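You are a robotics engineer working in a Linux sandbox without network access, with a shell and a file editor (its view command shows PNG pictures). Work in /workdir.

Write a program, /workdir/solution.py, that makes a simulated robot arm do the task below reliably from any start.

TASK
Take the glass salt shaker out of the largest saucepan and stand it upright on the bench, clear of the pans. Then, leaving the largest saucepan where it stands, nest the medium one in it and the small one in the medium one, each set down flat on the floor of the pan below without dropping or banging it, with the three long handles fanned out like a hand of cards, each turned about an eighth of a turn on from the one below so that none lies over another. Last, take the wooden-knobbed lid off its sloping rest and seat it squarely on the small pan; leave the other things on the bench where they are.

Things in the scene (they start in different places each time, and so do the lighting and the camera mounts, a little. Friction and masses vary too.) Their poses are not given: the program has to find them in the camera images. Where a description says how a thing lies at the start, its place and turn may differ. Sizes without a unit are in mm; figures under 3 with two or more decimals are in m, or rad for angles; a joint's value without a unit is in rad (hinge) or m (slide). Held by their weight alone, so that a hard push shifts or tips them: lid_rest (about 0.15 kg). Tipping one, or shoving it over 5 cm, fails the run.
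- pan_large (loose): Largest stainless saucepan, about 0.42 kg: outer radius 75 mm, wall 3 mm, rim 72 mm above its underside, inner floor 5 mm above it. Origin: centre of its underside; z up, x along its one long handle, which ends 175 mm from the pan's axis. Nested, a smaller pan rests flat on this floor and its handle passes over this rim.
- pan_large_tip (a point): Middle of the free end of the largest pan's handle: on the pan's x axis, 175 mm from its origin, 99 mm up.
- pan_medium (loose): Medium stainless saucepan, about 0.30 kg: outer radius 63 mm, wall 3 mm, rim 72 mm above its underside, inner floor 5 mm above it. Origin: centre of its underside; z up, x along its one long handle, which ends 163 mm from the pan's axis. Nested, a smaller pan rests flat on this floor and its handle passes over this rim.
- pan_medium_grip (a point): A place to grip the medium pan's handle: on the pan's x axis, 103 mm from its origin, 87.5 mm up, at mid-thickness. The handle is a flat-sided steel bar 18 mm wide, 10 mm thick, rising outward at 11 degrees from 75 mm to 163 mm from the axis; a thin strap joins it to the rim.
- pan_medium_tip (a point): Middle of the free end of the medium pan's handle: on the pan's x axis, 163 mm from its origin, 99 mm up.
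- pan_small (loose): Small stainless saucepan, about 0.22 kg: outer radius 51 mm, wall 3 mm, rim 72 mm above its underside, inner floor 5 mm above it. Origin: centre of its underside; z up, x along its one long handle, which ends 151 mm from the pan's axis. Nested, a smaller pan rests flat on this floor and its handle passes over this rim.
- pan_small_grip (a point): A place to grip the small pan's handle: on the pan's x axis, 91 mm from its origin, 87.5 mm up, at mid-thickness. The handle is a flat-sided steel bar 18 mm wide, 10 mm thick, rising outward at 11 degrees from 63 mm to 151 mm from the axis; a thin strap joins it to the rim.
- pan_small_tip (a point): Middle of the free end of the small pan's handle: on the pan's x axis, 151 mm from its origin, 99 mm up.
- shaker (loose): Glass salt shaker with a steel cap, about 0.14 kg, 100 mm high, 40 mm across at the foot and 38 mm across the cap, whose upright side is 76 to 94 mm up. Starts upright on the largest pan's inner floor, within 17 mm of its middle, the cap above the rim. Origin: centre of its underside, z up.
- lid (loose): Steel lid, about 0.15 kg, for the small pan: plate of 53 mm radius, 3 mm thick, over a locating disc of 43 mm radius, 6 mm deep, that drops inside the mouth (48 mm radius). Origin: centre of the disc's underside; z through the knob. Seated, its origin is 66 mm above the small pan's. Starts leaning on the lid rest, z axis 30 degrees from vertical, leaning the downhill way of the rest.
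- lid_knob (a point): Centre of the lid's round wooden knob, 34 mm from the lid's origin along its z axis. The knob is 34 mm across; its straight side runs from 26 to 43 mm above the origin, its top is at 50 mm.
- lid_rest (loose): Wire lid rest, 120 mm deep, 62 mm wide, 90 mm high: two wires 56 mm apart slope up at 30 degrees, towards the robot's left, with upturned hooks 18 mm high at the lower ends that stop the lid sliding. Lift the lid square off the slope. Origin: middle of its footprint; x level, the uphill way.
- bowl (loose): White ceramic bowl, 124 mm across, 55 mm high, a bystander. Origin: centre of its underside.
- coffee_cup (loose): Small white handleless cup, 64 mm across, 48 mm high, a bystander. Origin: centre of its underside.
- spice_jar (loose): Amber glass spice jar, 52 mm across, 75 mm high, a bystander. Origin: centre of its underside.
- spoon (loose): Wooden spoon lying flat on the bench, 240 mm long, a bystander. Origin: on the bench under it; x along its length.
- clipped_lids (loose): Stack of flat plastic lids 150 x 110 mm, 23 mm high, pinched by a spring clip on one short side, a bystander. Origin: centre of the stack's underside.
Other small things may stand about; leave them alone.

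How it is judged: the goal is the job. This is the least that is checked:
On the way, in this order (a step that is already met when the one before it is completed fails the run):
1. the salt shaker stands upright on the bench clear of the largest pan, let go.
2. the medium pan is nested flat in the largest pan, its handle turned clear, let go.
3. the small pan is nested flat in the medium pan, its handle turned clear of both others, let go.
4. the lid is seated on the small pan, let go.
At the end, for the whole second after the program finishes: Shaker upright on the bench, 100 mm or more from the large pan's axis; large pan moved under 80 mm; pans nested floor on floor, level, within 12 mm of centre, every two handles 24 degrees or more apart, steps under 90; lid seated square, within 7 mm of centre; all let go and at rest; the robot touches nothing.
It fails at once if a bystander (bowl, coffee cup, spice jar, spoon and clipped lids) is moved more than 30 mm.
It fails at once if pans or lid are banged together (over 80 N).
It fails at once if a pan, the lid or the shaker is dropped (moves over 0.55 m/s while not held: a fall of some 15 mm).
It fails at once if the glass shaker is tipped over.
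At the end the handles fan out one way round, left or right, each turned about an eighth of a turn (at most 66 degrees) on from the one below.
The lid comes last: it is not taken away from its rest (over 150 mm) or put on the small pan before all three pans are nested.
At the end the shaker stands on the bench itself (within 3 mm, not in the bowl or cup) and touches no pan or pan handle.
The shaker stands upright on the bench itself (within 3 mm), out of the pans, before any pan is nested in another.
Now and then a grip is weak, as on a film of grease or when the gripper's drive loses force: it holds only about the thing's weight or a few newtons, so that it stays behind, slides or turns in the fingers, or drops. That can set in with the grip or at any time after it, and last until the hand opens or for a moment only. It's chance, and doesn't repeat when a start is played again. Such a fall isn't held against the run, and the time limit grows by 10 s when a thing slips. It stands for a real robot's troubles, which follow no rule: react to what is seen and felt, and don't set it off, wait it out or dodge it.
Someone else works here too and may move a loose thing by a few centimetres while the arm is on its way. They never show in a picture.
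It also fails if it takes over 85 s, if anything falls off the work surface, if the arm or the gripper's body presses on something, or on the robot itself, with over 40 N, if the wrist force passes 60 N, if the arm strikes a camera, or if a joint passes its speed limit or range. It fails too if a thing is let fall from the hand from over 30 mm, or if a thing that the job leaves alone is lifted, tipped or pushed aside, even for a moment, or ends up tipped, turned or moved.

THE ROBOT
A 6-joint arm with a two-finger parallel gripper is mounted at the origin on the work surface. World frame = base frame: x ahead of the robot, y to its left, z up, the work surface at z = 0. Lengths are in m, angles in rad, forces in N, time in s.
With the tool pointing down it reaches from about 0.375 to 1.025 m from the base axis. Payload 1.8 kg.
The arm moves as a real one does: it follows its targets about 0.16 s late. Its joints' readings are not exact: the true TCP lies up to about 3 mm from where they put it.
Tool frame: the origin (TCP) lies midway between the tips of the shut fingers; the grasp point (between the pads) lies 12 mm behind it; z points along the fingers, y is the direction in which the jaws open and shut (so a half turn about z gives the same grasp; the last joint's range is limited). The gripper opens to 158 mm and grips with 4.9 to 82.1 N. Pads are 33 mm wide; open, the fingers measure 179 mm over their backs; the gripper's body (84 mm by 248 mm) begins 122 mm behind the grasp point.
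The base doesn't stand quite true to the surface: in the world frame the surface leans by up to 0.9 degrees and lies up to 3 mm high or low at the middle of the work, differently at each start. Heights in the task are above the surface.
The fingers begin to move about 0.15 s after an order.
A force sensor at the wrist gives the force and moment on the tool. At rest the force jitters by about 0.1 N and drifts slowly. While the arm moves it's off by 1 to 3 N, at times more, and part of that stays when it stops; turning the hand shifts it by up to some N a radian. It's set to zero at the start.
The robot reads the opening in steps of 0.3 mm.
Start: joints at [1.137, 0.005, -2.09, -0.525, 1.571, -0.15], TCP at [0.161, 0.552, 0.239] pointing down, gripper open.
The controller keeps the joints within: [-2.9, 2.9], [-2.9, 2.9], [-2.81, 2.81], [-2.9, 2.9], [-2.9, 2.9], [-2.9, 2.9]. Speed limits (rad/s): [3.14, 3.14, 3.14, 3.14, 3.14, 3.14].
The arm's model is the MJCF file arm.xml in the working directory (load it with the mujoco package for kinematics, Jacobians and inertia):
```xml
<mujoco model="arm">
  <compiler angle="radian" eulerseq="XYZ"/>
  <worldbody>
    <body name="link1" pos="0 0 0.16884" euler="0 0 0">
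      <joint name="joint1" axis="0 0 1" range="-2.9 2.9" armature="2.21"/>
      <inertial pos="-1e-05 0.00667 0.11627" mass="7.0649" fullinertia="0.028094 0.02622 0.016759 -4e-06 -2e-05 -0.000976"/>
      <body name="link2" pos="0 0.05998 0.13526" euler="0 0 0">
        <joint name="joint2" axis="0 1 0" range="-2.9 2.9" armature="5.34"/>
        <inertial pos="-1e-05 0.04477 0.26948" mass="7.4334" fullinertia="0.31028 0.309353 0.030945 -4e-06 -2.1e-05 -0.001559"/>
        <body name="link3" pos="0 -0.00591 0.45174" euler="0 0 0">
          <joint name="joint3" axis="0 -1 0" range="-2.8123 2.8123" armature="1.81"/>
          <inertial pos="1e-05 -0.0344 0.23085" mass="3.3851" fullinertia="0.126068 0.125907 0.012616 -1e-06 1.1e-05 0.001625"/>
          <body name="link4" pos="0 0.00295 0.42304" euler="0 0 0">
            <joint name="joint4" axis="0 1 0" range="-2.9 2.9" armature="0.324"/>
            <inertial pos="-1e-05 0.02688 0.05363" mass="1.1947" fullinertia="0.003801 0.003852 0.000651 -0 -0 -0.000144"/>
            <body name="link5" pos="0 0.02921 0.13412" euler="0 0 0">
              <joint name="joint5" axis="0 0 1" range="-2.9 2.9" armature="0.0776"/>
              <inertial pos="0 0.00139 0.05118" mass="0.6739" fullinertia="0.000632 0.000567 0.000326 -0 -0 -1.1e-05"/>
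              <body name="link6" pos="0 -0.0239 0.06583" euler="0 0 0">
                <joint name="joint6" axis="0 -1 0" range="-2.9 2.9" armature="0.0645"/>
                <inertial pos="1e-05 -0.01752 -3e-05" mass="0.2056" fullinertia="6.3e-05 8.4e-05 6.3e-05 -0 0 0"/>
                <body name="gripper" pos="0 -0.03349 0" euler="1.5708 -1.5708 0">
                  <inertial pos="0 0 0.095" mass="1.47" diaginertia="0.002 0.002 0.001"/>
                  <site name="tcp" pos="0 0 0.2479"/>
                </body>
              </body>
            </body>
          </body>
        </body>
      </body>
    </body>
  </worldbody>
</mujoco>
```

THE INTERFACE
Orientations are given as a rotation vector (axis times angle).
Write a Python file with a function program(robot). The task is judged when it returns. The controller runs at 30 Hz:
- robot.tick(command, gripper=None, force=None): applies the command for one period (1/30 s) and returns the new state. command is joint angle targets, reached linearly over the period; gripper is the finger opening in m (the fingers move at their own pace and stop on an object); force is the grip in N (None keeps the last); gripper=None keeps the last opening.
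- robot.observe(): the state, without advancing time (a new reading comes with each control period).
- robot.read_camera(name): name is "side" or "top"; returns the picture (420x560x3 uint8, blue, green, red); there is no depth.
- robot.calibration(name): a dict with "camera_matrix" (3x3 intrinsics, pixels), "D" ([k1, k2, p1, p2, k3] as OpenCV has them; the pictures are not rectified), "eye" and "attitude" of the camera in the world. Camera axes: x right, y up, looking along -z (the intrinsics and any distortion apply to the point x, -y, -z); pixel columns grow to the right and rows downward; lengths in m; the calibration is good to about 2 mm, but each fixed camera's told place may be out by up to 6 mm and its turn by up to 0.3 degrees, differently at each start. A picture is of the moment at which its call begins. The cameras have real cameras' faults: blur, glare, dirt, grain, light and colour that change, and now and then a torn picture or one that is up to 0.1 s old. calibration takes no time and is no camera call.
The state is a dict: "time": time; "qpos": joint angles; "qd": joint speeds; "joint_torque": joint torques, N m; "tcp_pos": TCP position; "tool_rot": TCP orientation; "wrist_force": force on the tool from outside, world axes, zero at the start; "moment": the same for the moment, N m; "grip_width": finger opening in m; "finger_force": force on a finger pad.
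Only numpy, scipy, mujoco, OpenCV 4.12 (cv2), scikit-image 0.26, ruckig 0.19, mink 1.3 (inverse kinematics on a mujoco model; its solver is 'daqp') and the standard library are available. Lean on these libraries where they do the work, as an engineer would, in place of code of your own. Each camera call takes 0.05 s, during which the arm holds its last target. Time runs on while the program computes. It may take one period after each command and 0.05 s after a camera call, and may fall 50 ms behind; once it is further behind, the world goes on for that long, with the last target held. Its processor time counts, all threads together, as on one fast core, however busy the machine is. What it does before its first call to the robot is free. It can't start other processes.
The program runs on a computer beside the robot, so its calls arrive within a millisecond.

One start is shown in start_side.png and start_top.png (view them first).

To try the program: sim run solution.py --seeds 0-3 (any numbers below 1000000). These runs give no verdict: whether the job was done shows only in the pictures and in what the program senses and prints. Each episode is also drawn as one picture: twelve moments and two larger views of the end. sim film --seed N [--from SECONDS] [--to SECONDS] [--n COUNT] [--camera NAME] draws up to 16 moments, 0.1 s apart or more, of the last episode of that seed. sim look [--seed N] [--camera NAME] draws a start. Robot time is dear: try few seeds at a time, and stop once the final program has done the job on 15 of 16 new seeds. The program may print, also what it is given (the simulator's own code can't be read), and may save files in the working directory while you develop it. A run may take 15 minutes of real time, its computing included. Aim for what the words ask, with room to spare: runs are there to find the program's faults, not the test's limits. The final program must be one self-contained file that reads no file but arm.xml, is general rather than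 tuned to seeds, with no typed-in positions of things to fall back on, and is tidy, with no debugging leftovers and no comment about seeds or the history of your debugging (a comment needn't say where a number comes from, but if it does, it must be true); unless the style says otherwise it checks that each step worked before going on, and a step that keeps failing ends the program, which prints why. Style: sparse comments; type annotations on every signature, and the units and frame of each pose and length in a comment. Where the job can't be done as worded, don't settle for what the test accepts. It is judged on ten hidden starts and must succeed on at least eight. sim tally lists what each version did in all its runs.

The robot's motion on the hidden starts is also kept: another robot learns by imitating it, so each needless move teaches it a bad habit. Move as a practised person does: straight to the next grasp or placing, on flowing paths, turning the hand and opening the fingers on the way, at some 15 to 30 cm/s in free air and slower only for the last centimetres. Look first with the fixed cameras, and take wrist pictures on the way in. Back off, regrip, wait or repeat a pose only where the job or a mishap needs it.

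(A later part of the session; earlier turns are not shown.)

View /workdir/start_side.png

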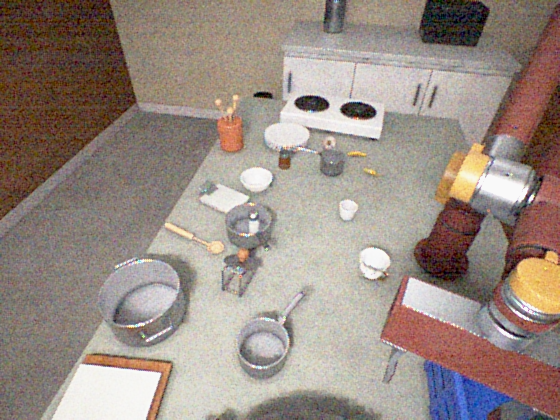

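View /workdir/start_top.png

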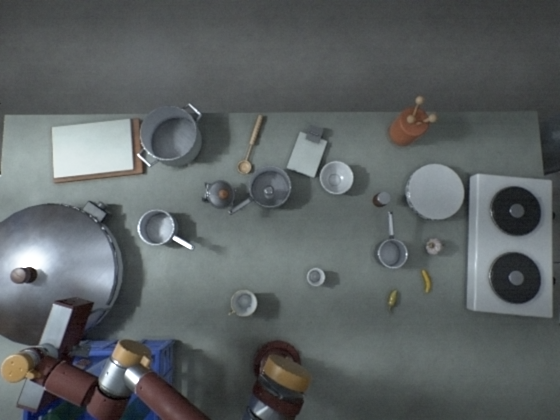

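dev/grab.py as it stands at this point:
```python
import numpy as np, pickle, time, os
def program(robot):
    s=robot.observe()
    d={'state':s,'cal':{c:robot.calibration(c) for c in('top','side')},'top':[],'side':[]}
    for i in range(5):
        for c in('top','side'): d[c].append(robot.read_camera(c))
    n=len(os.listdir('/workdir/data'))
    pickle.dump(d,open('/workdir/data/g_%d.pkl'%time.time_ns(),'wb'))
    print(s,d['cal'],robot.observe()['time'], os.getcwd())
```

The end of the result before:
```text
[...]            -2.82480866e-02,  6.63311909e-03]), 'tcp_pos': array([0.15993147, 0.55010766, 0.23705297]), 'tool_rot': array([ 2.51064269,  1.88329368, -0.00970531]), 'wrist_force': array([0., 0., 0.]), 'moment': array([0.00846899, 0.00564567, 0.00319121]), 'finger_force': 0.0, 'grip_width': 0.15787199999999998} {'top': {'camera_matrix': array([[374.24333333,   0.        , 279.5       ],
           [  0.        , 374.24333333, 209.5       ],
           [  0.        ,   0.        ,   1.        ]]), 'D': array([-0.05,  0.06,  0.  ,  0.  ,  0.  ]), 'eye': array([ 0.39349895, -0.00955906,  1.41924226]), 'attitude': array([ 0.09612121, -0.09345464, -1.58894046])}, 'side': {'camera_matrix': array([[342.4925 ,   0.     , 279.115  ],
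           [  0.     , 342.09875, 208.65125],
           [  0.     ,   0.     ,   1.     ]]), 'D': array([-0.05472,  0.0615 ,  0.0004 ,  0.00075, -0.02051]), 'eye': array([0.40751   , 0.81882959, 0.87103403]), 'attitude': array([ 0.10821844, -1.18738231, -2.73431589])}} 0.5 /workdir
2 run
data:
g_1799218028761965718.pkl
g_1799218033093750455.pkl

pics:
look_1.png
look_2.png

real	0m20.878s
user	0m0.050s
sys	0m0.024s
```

```bash
cd /workdir; sed -i '$d' dev/grab.py; time sim run dev/grab.py --seeds 2-19 | grep -c ran; i=0; for f in $(ls data/g_*.pkl); do mv $f data/s$i.pkl; i=$((i+1)); done; ls data pics
cat > dev/mont.py <<'E'
import pickle,cv2,numpy as np
for k in range(0,20,4):
    ims=[]
    for i in range(k,k+4):
        d=pickle.load(open(f'data/s{i}.pkl','rb'))
        t=d['top'][0][100:340,110:470]; s=d['side'][0][110:410,100:440]
        ims.append(np.hstack([cv2.resize(t,(720,480),interpolation=cv2.INTER_CUBIC),cv2.resize(s,(544,480),interpolation=cv2.INTER_CUBIC)]))
    cv2.imwrite(f'pics/m{k}.png',np.vstack(ims))
E
python dev/mont.py
```

```text
18
data:
s0.pkl
s1.pkl
s10.pkl
s11.pkl
s12.pkl
s13.pkl
s14.pkl
s15.pkl
s16.pkl
s17.pkl
s18.pkl
s19.pkl
s2.pkl
s3.pkl
s4.pkl
s5.pkl
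s6.pkl
s7.pkl
s8.pkl
s9.pkl

pics:
look_1.png
look_2.png

real	1m52.420s
user	0m0.078s
sys	0m0.012s
```

View /workdir/pics/m0.png

View /workdir/pics/m4.png

View /workdir/pics/m8.png

View /workdir/pics/m12.png

View /workdir/pics/m16.png

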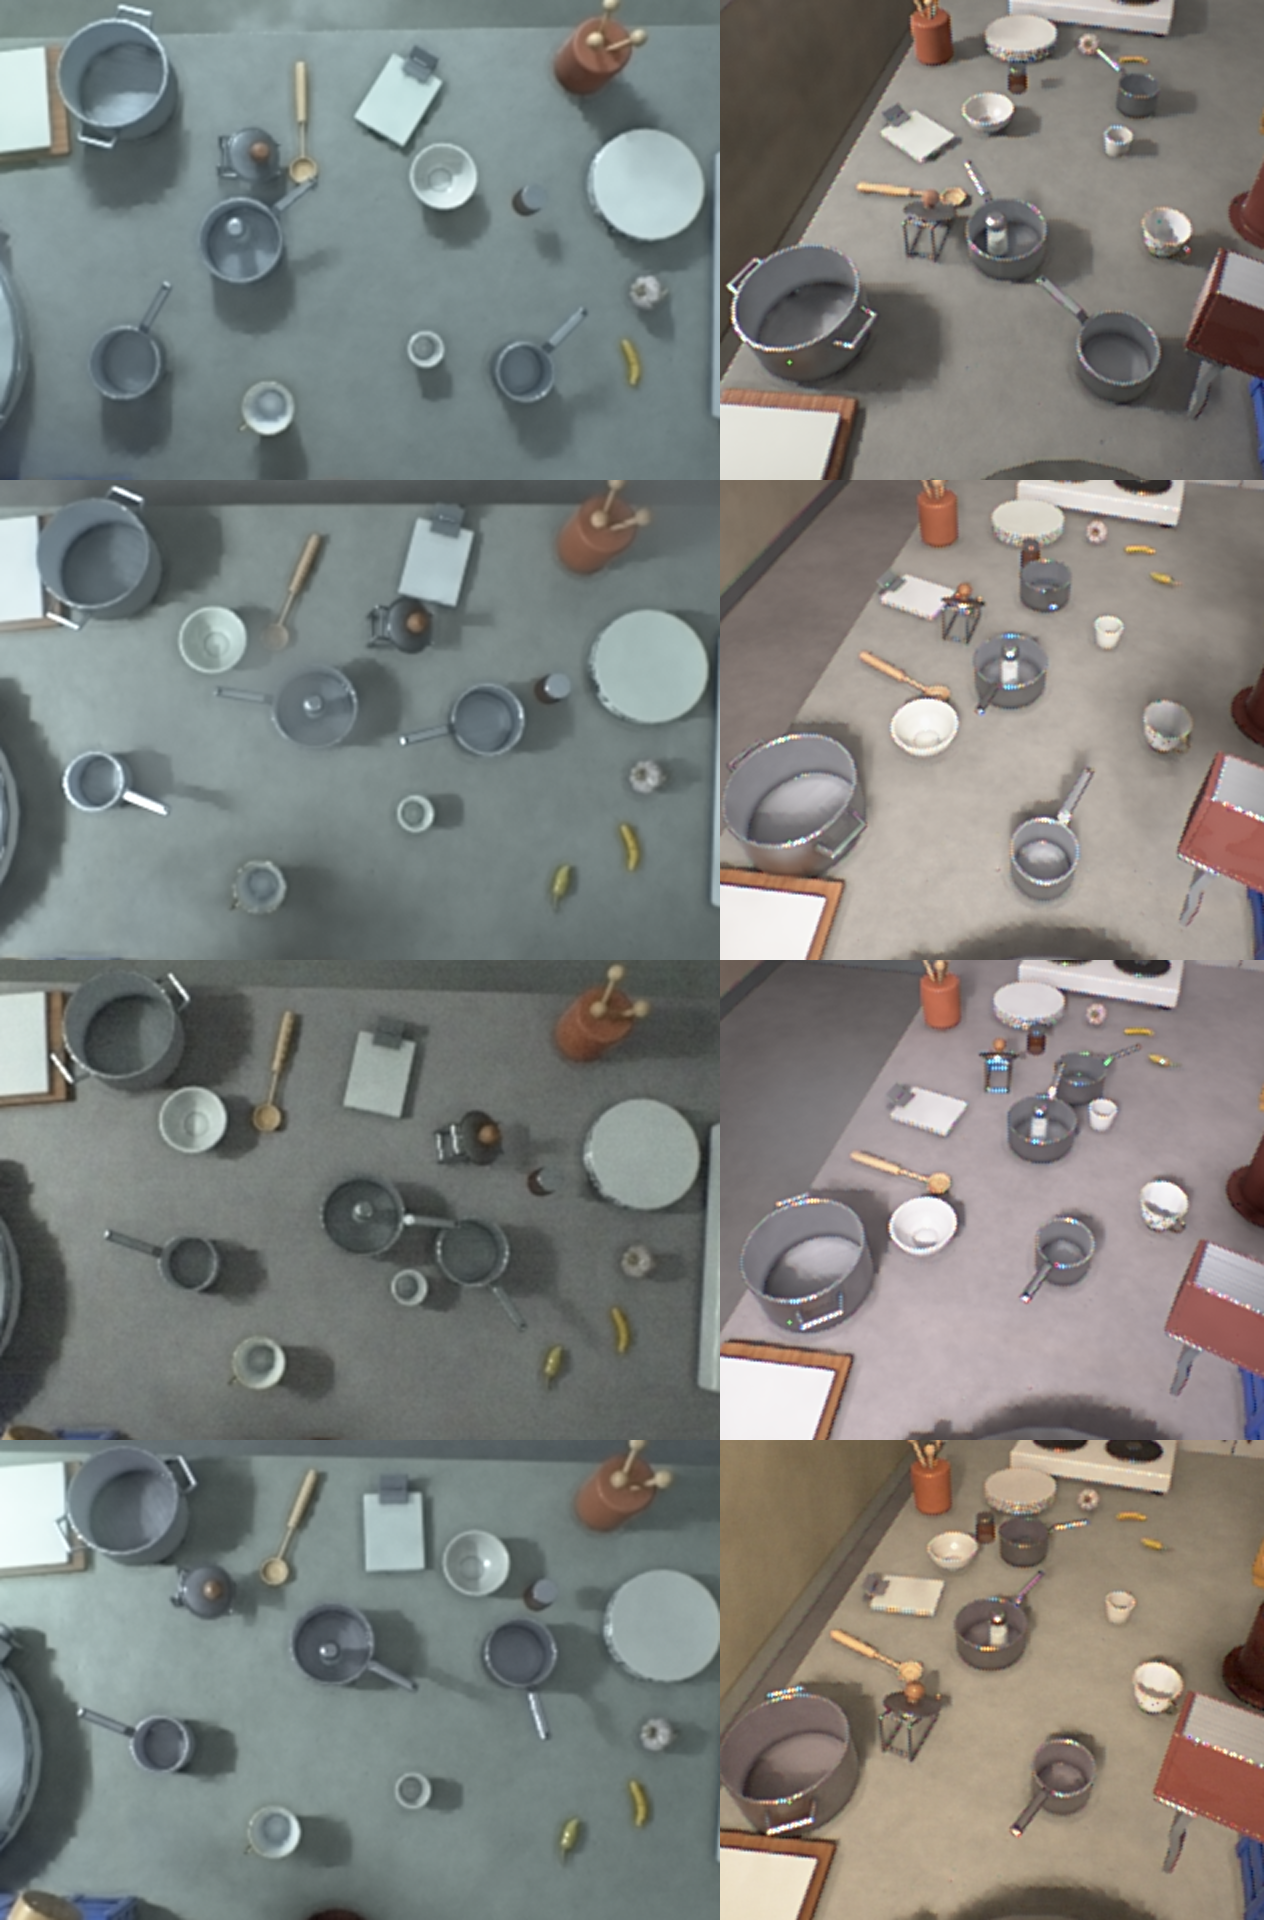

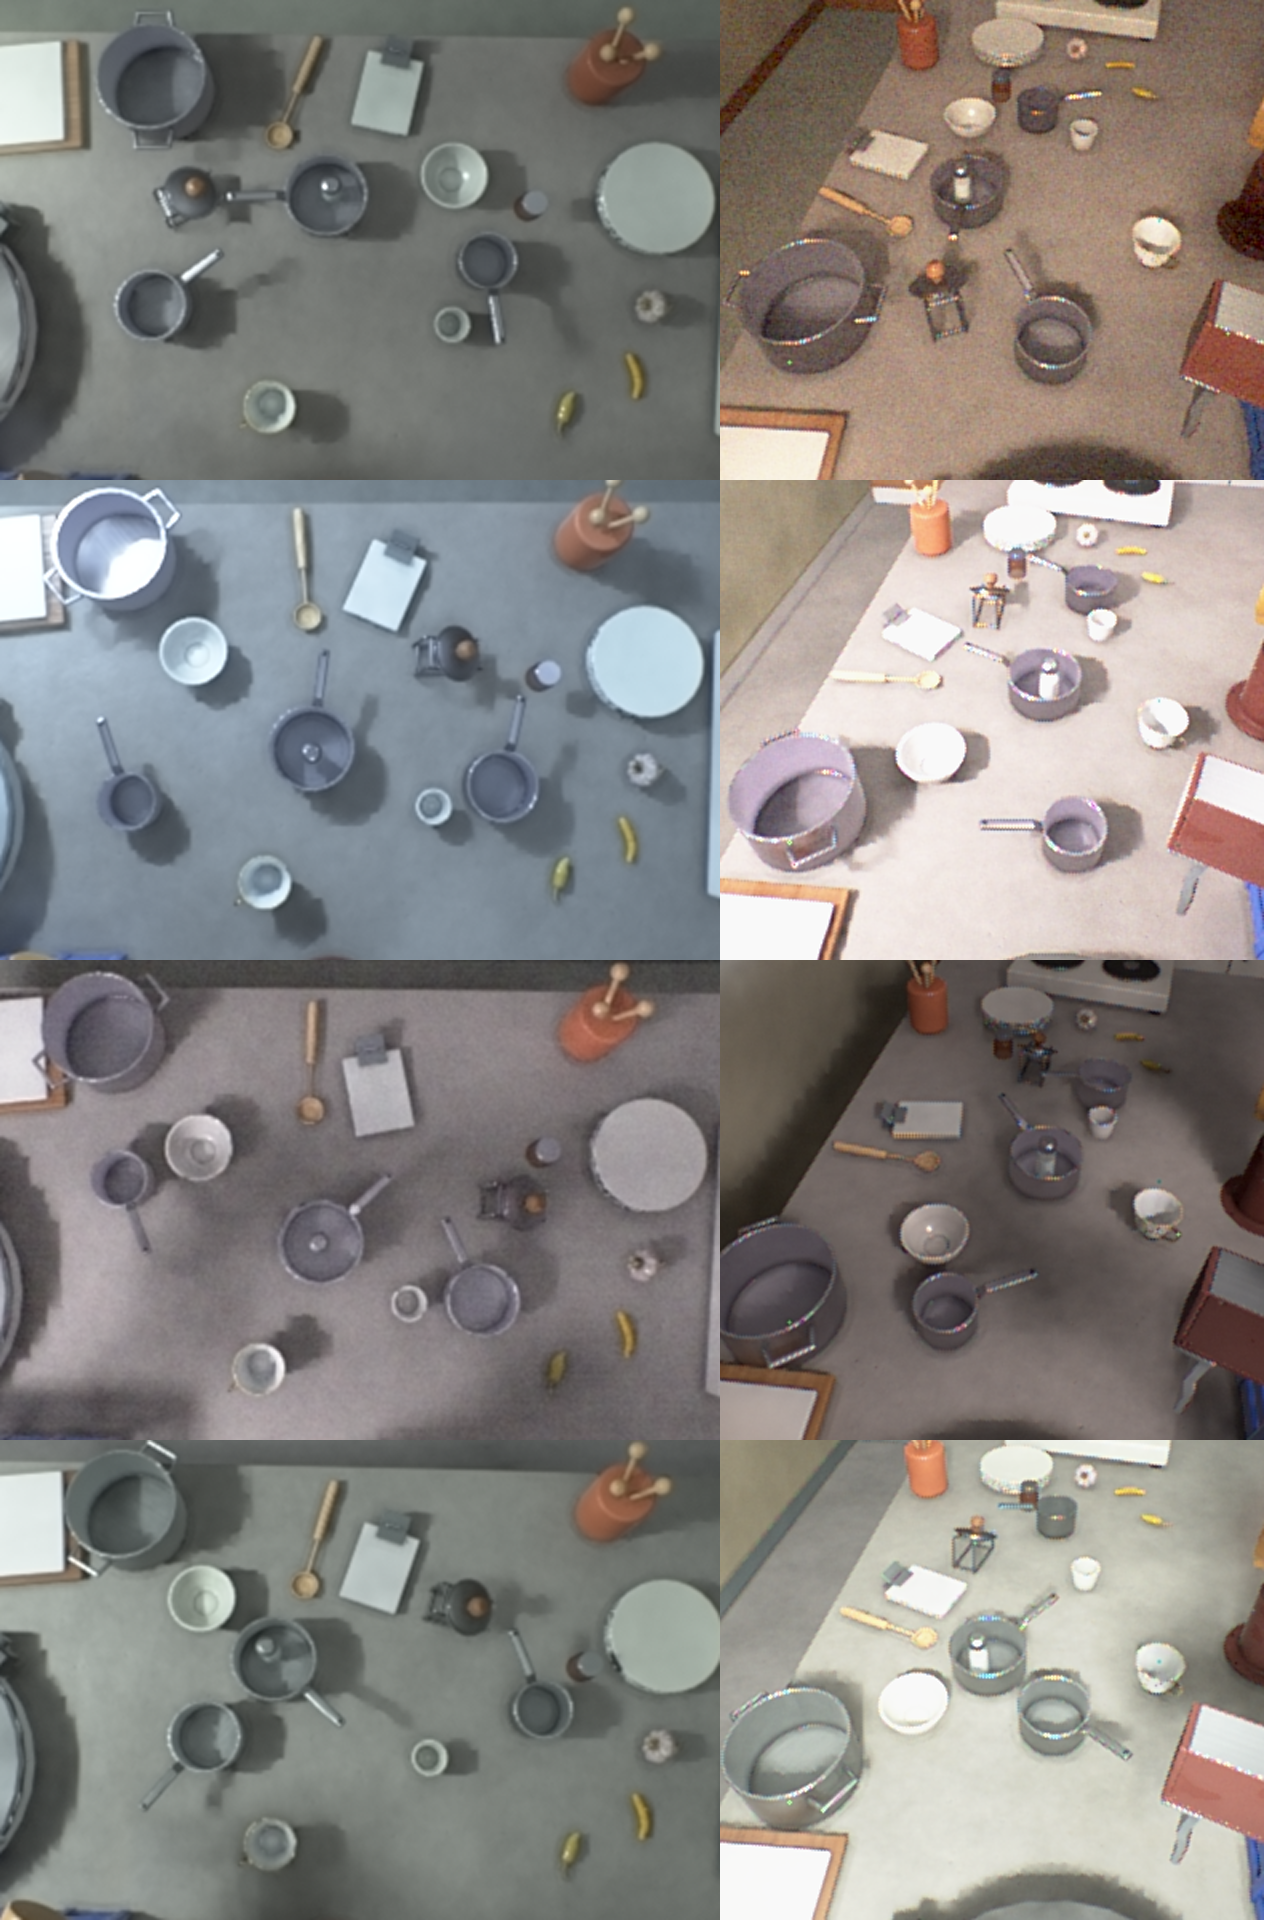

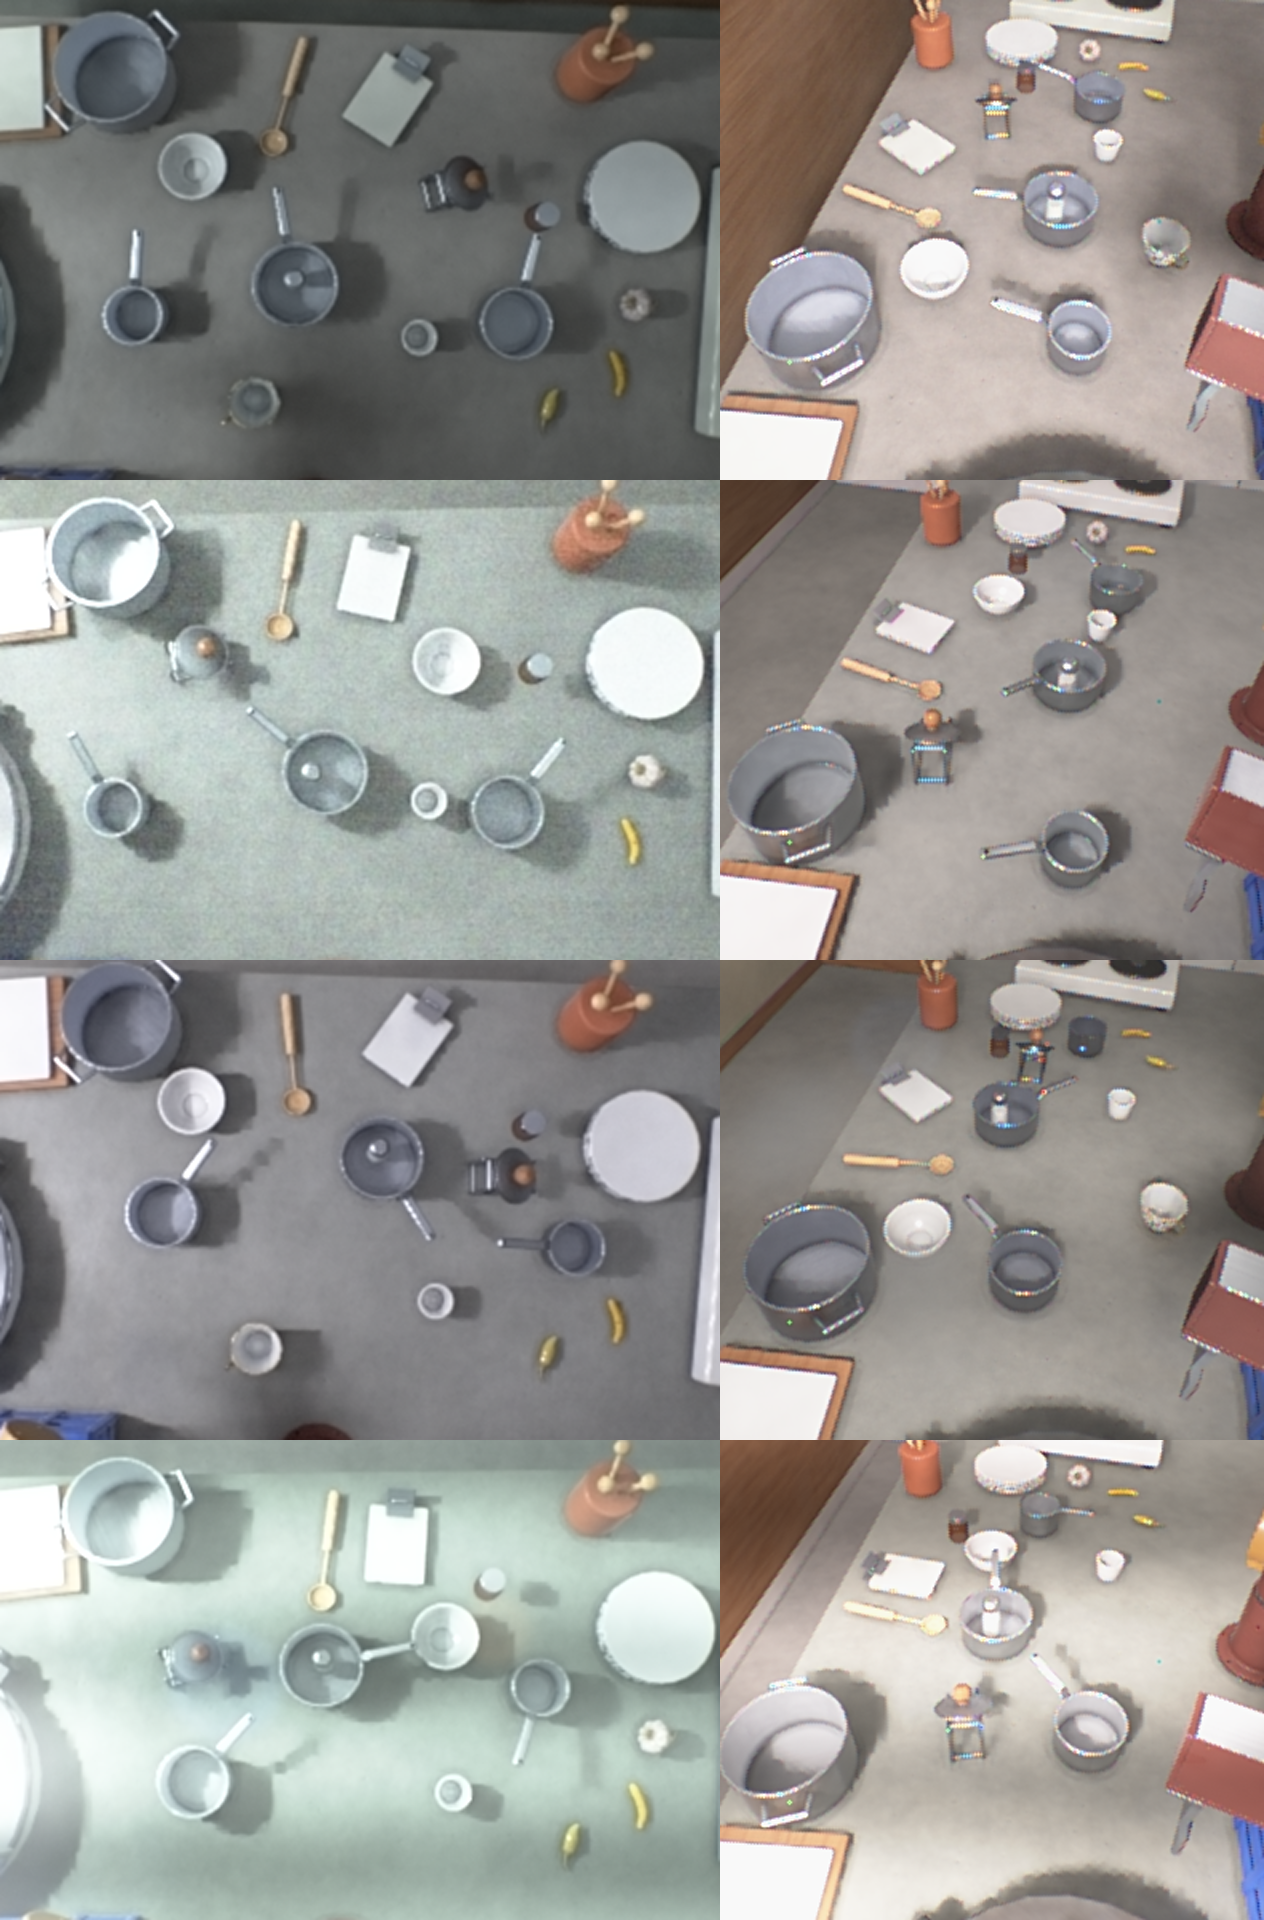

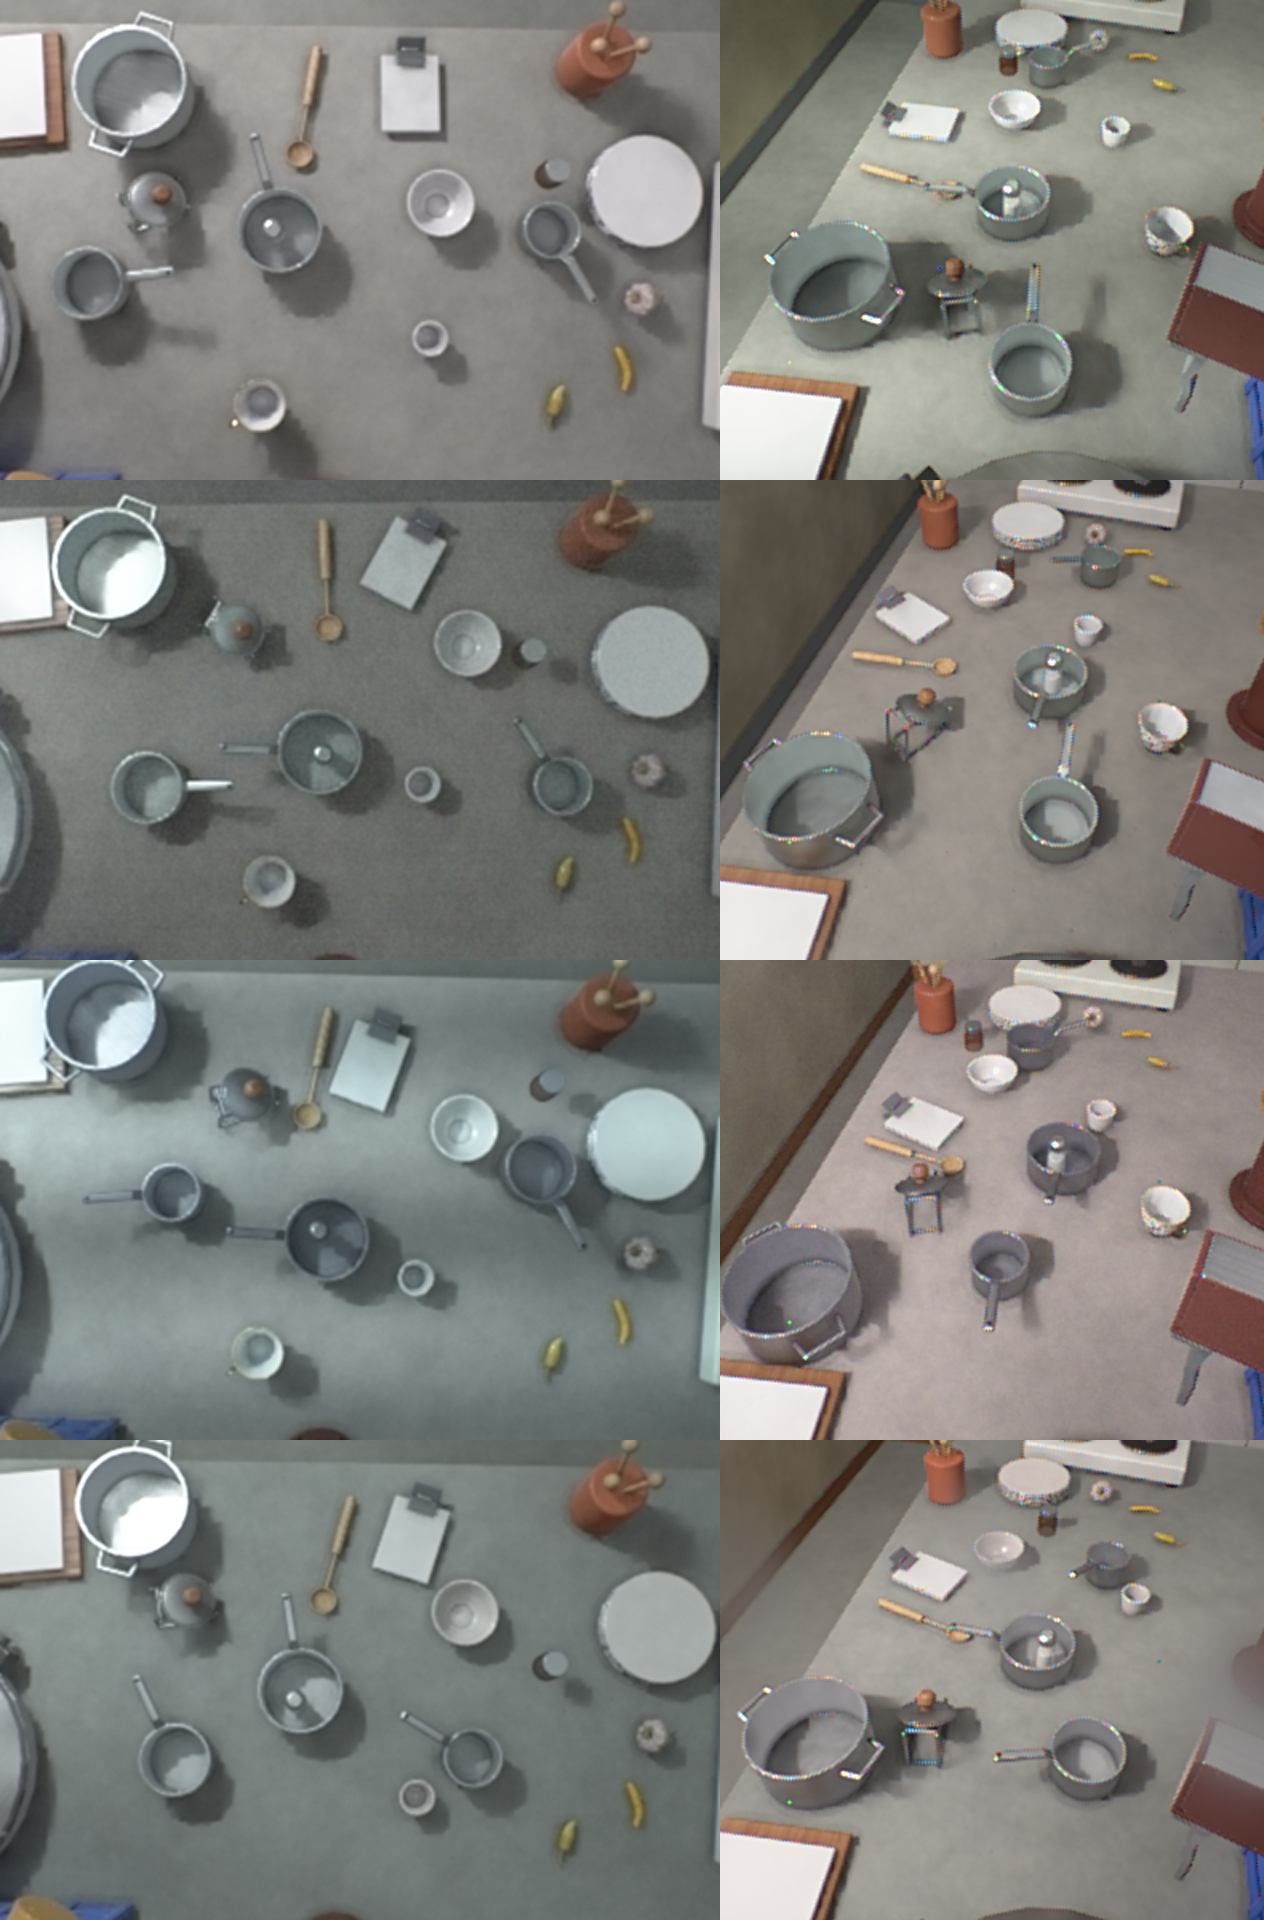

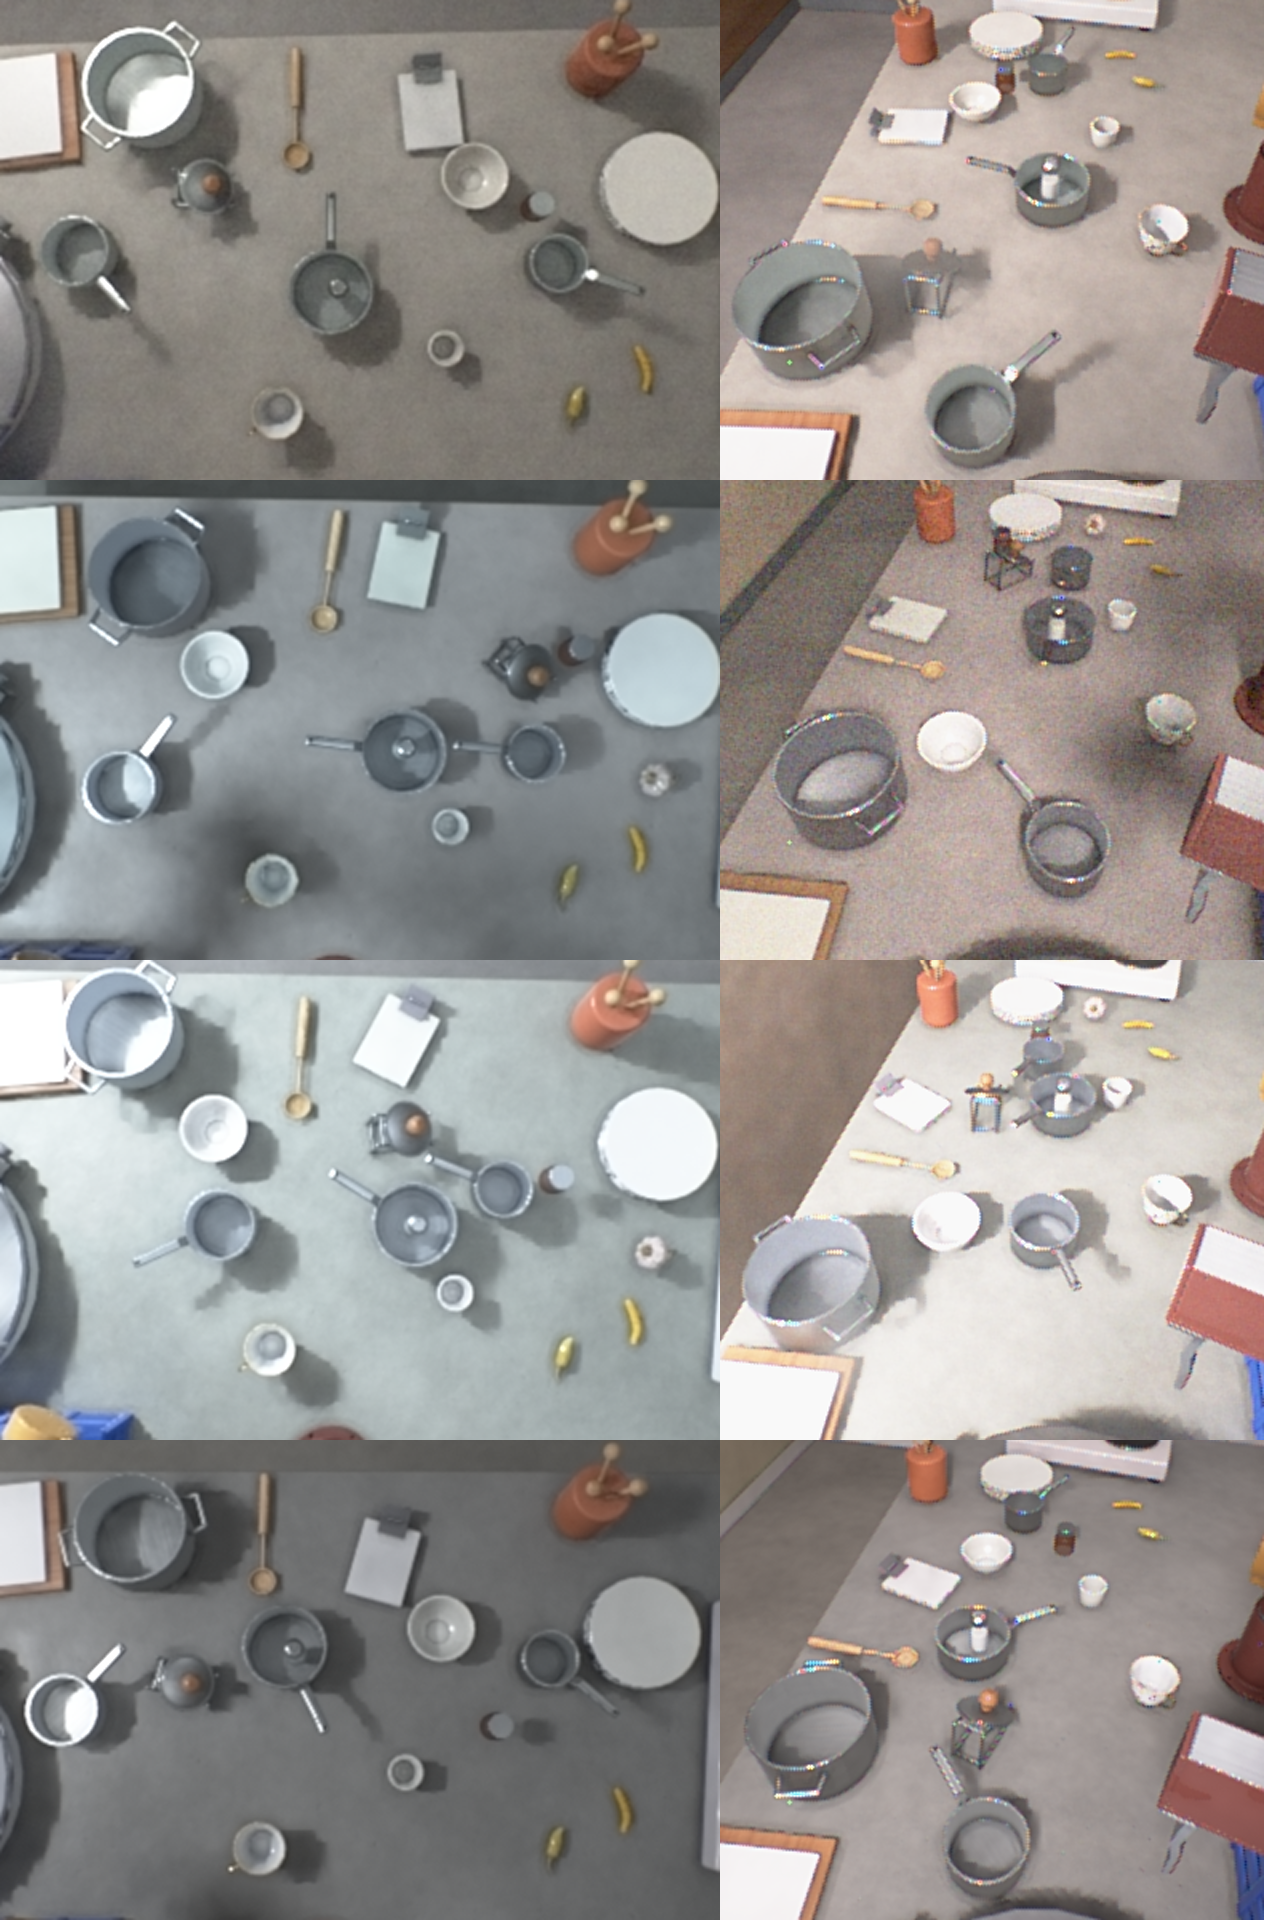

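```bash
cd /workdir; cat > dev/z.py <<'E'
import pickle,cv2,numpy as np
ims=[]
for i,(t,s) in {0:((200,150),(190,190)),12:((170,170),(210,190)),9:((190,160),(215,190))}.items():
    d=pickle.load(open(f'data/s{i}.pkl','rb'))
    row=[]
    for c,(u,v) in (('top',t),('side',s)):
        im=np.mean(d[c][:2],0).astype(np.uint8)[v:v+100,u:u+125]
        row.append(cv2.resize(im,None,fx=6,fy=6,interpolation=cv2.INTER_CUBIC))
    ims.append(np.hstack(row))
cv2.imwrite('pics/z.png',np.vstack(ims))
for i in range(20):
    d=pickle.load(open(f'data/s{i}.pkl','rb'))
    for c in('top','side'):
        a=np.array(d[c],float).mean(3); m=np.median(a,0)
        print(i,c,np.round([np.std(x-m) for x in a],1),np.round(a.mean((1,2))),np.round([cv2.phaseCorrelate(m,x)[0] for x in a],2).ravel(),end=' | ')
    print()
E
python dev/z.py
```

View /workdir/pics/z.png

```text
0 top [0.5 0.5 0.5 0.5 0.5] [113. 113. 113. 113. 113.] [-0.   -0.    0.   -0.    0.01  0.   -0.   -0.   -0.   -0.  ] | 0 side [2.4 2.2 2.1 2.1 2.3] [112. 113. 113. 112. 112.] [-0.01 -0.    0.    0.    0.    0.   -0.   -0.    0.01 -0.  ] | 
1 top [0.5 0.5 0.5 0.5 0.5] [119. 119. 119. 119. 119.] [ 0.    0.   -0.    0.    0.   -0.01  0.   -0.01  0.01  0.  ] | 1 side [1.2 0.6 0.4 0.5 0.6] [130. 130. 130. 130. 130.] [-0.02  0.02 -0.01  0.    0.   -0.   -0.01  0.    0.   -0.01] | 
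2 top [2.8 2.8 2.6 2.8 2.9] [97. 97. 97. 97. 97.] [-0.03  0.03  0.04  0.   -0.01  0.01  0.03 -0.01 -0.    0.02] | 2 side [1.3 3.1 1.  2.9 1. ] [127. 127. 127. 127. 128.] [-0.04  0.09  0.11 -0.24 -0.01  0.05  0.09 -0.22 -0.   -0.  ] | 
3 top [0.8 0.8 0.8 0.8 0.7] [116. 116. 116. 116. 116.] [ 0.01 -0.01  0.01 -0.01  0.   -0.01  0.    0.01 -0.    0.  ] | 3 side [1.3 1.1 1.  1.  1. ] [114. 114. 114. 114. 114.] [-0.01  0.02  0.   -0.   -0.01  0.01 -0.   -0.    0.01 -0.01] | 
4 top [3.8 3.4 3.2 3.4 3.9] [102. 102. 103. 103. 103.] [-0.01  0.01  0.01 -0.    0.01 -0.   -0.01  0.   -0.01 -0.  ] | 4 side [5.  5.1 4.8 5.1 5. ] [107. 106. 107. 108. 108.] [-0.03  0.04  0.   -0.09  0.01  0.03 -0.01 -0.08 -0.01  0.02] | 
5 top [0.8 0.9 0.5 0.6 0.5] [134. 134. 134. 134. 134.] [-0.02  0.    0.03 -0.01 -0.01  0.    0.02  0.    0.    0.  ] | 5 side [2.3 3.9 2.1 3.6 2. ] [174. 174. 174. 174. 174.] [-0.06  0.07  0.16 -0.19 -0.03  0.04  0.12 -0.18 -0.01  0.01] | 
6 top [3.9 3.7 3.4 3.7 4. ] [118. 118. 118. 118. 118.] [-0.01  0.01  0.   -0.01 -0.02  0.01  0.01  0.    0.01  0.  ] | 6 side [5.  4.7 4.5 4.6 4.9] [89. 91. 92. 89. 89.] [-0.05  0.02  0.07 -0.08 -0.02  0.03  0.05 -0.07 -0.01  0.01] | 
7 top [0.9 0.8 0.7 0.8 0.8] [112. 112. 112. 112. 112.] [-0.   -0.    0.    0.01 -0.   -0.01  0.    0.    0.    0.  ] | 7 side [3.  3.  2.4 3.  2.9] [160. 159. 159. 160. 161.] [-0.04  0.04  0.02 -0.07  0.    0.03  0.02 -0.07  0.01  0.02] | 
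8 top [5.1 4.5 4.1 4.5 5. ] [86. 87. 87. 86. 86.] [-0.04  0.02  0.03 -0.02 -0.01  0.01  0.   -0.01 -0.02  0.  ] | 8 side [1.7 3.3 1.3 3.1 1.5] [136. 136. 136. 135. 135.] [-0.04  0.07  0.08 -0.2  -0.01  0.04  0.06 -0.2  -0.    0.01] | 
9 top [3.5 3.4 3.5 3.5 3.5] [166. 166. 166. 166. 166.] [ 0.01 -0.   -0.    0.   -0.   -0.01 -0.01 -0.    0.   -0.  ] | 9 side [1.3 1.1 1.  1.1 1.2] [127. 127. 127. 127. 127.] [-0.01  0.01  0.01  0.   -0.    0.   -0.    0.    0.01 -0.  ] | 
10 top [0.8 0.8 0.7 0.7 0.7] [125. 125. 125. 125. 125.] [ 0.01  0.    0.   -0.    0.01 -0.   -0.   -0.01  0.    0.01] | 10 side [7.7 6.8 6.2 6.8 7.5] [122. 119. 117. 118. 121.] [ 0.    0.02  0.    0.01 -0.01 -0.    0.   -0.    0.01 -0.01] | 
11 top [19.8 17.  15.9 17.5 19. ] [178. 178. 176. 176. 177.] [ 0.03 -0.09  0.01 -0.01 -0.02 -0.06  0.05 -0.01  0.01  0.06] | 11 side [21.4 19.5 18.4 19.7 21.2] [154. 146. 145. 153. 158.] [-0.01  0.04 -0.    0.   -0.01 -0.03  0.   -0.02  0.03  0.01] | 
12 top [0.8 0.7 0.7 0.7 0.7] [125. 125. 125. 125. 125.] [ 0.    0.01  0.01  0.    0.   -0.   -0.    0.01 -0.   -0.  ] | 12 side [9.7 8.6 7.9 8.5 9.8] [118. 118. 115. 112. 114.] [-0.02  0.02  0.    0.01  0.   -0.01 -0.01 -0.02  0.   -0.  ] | 
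13 top [2.  1.9 2.  1.9 1.9] [98. 98. 98. 98. 98.] [-0.01  0.    0.01 -0.   -0.    0.    0.    0.01  0.01 -0.  ] | 13 side [0.8 1.2 0.6 1.  0.5] [106. 106. 106. 106. 106.] [-0.04  0.04  0.05 -0.08 -0.01  0.02  0.02 -0.07 -0.    0.  ] | 
14 top [11.9 10.5  9.8 10.6 12.1] [113. 112. 112. 113. 114.] [ 0.02 -0.01  0.02 -0.01  0.01 -0.   -0.01  0.    0.    0.  ] | 14 side [1.7 1.5 1.5 1.6 1.6] [127. 127. 127. 127. 127.] [-0.01  0.02  0.   -0.    0.01 -0.   -0.   -0.01  0.01 -0.01] | 
15 top [0.6 0.6 0.6 0.6 0.6] [109. 109. 109. 109. 109.] [ 0.  0. -0. -0. -0. -0. -0.  0.  0. -0.] | 15 side [2.2 1.9 1.8 1.9 2.1] [116. 116. 115. 116. 117.] [-0.02  0.    0.    0.    0.01 -0.   -0.01 -0.   -0.   -0.01] | 
16 top [1.7 1.7 1.8 1.7 1.8] [116. 117. 117. 116. 117.] [ 0.    0.01 -0.   -0.   -0.01 -0.01 -0.01 -0.   -0.   -0.  ] | 16 side [1.4 1.3 1.3 1.3 1.3] [132. 132. 132. 132. 132.] [-0.01  0.02  0.01  0.    0.   -0.   -0.01 -0.    0.01 -0.01] | 
17 top [3.8 3.4 3.1 3.4 3.8] [124. 124. 124. 124. 124.] [ 0.01  0.01  0.01 -0.    0.01 -0.   -0.02  0.   -0.02 -0.  ] | 17 side [5.2 5.2 5.1 5.1 5.1] [130. 131. 131. 131. 131.] [-0.01  0.03 -0.01  0.02  0.01 -0.   -0.   -0.02  0.02 -0.  ] | 
18 top [0.7 0.7 0.7 0.6 0.6] [155. 155. 155. 155. 155.] [ 0.   -0.01  0.    0.   -0.   -0.   -0.    0.   -0.   -0.  ] | 18 side [1.5 1.4 1.4 1.4 1.4] [170. 170. 170. 170. 170.] [-0.02  0.01  0.01 -0.    0.01 -0.01 -0.    0.    0.   -0.01] | 
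19 top [0.6 0.5 0.5 0.5 0.5] [102. 102. 102. 102. 102.] [-0.01  0.01  0.01  0.   -0.    0.   -0.   -0.    0.01 -0.  ] | 19 side [0.8 1.6 0.6 1.4 0.5] [123. 123. 123. 123. 123.] [-0.03  0.05  0.03 -0.12 -0.    0.02  0.01 -0.1  -0.    0.  ] |
```

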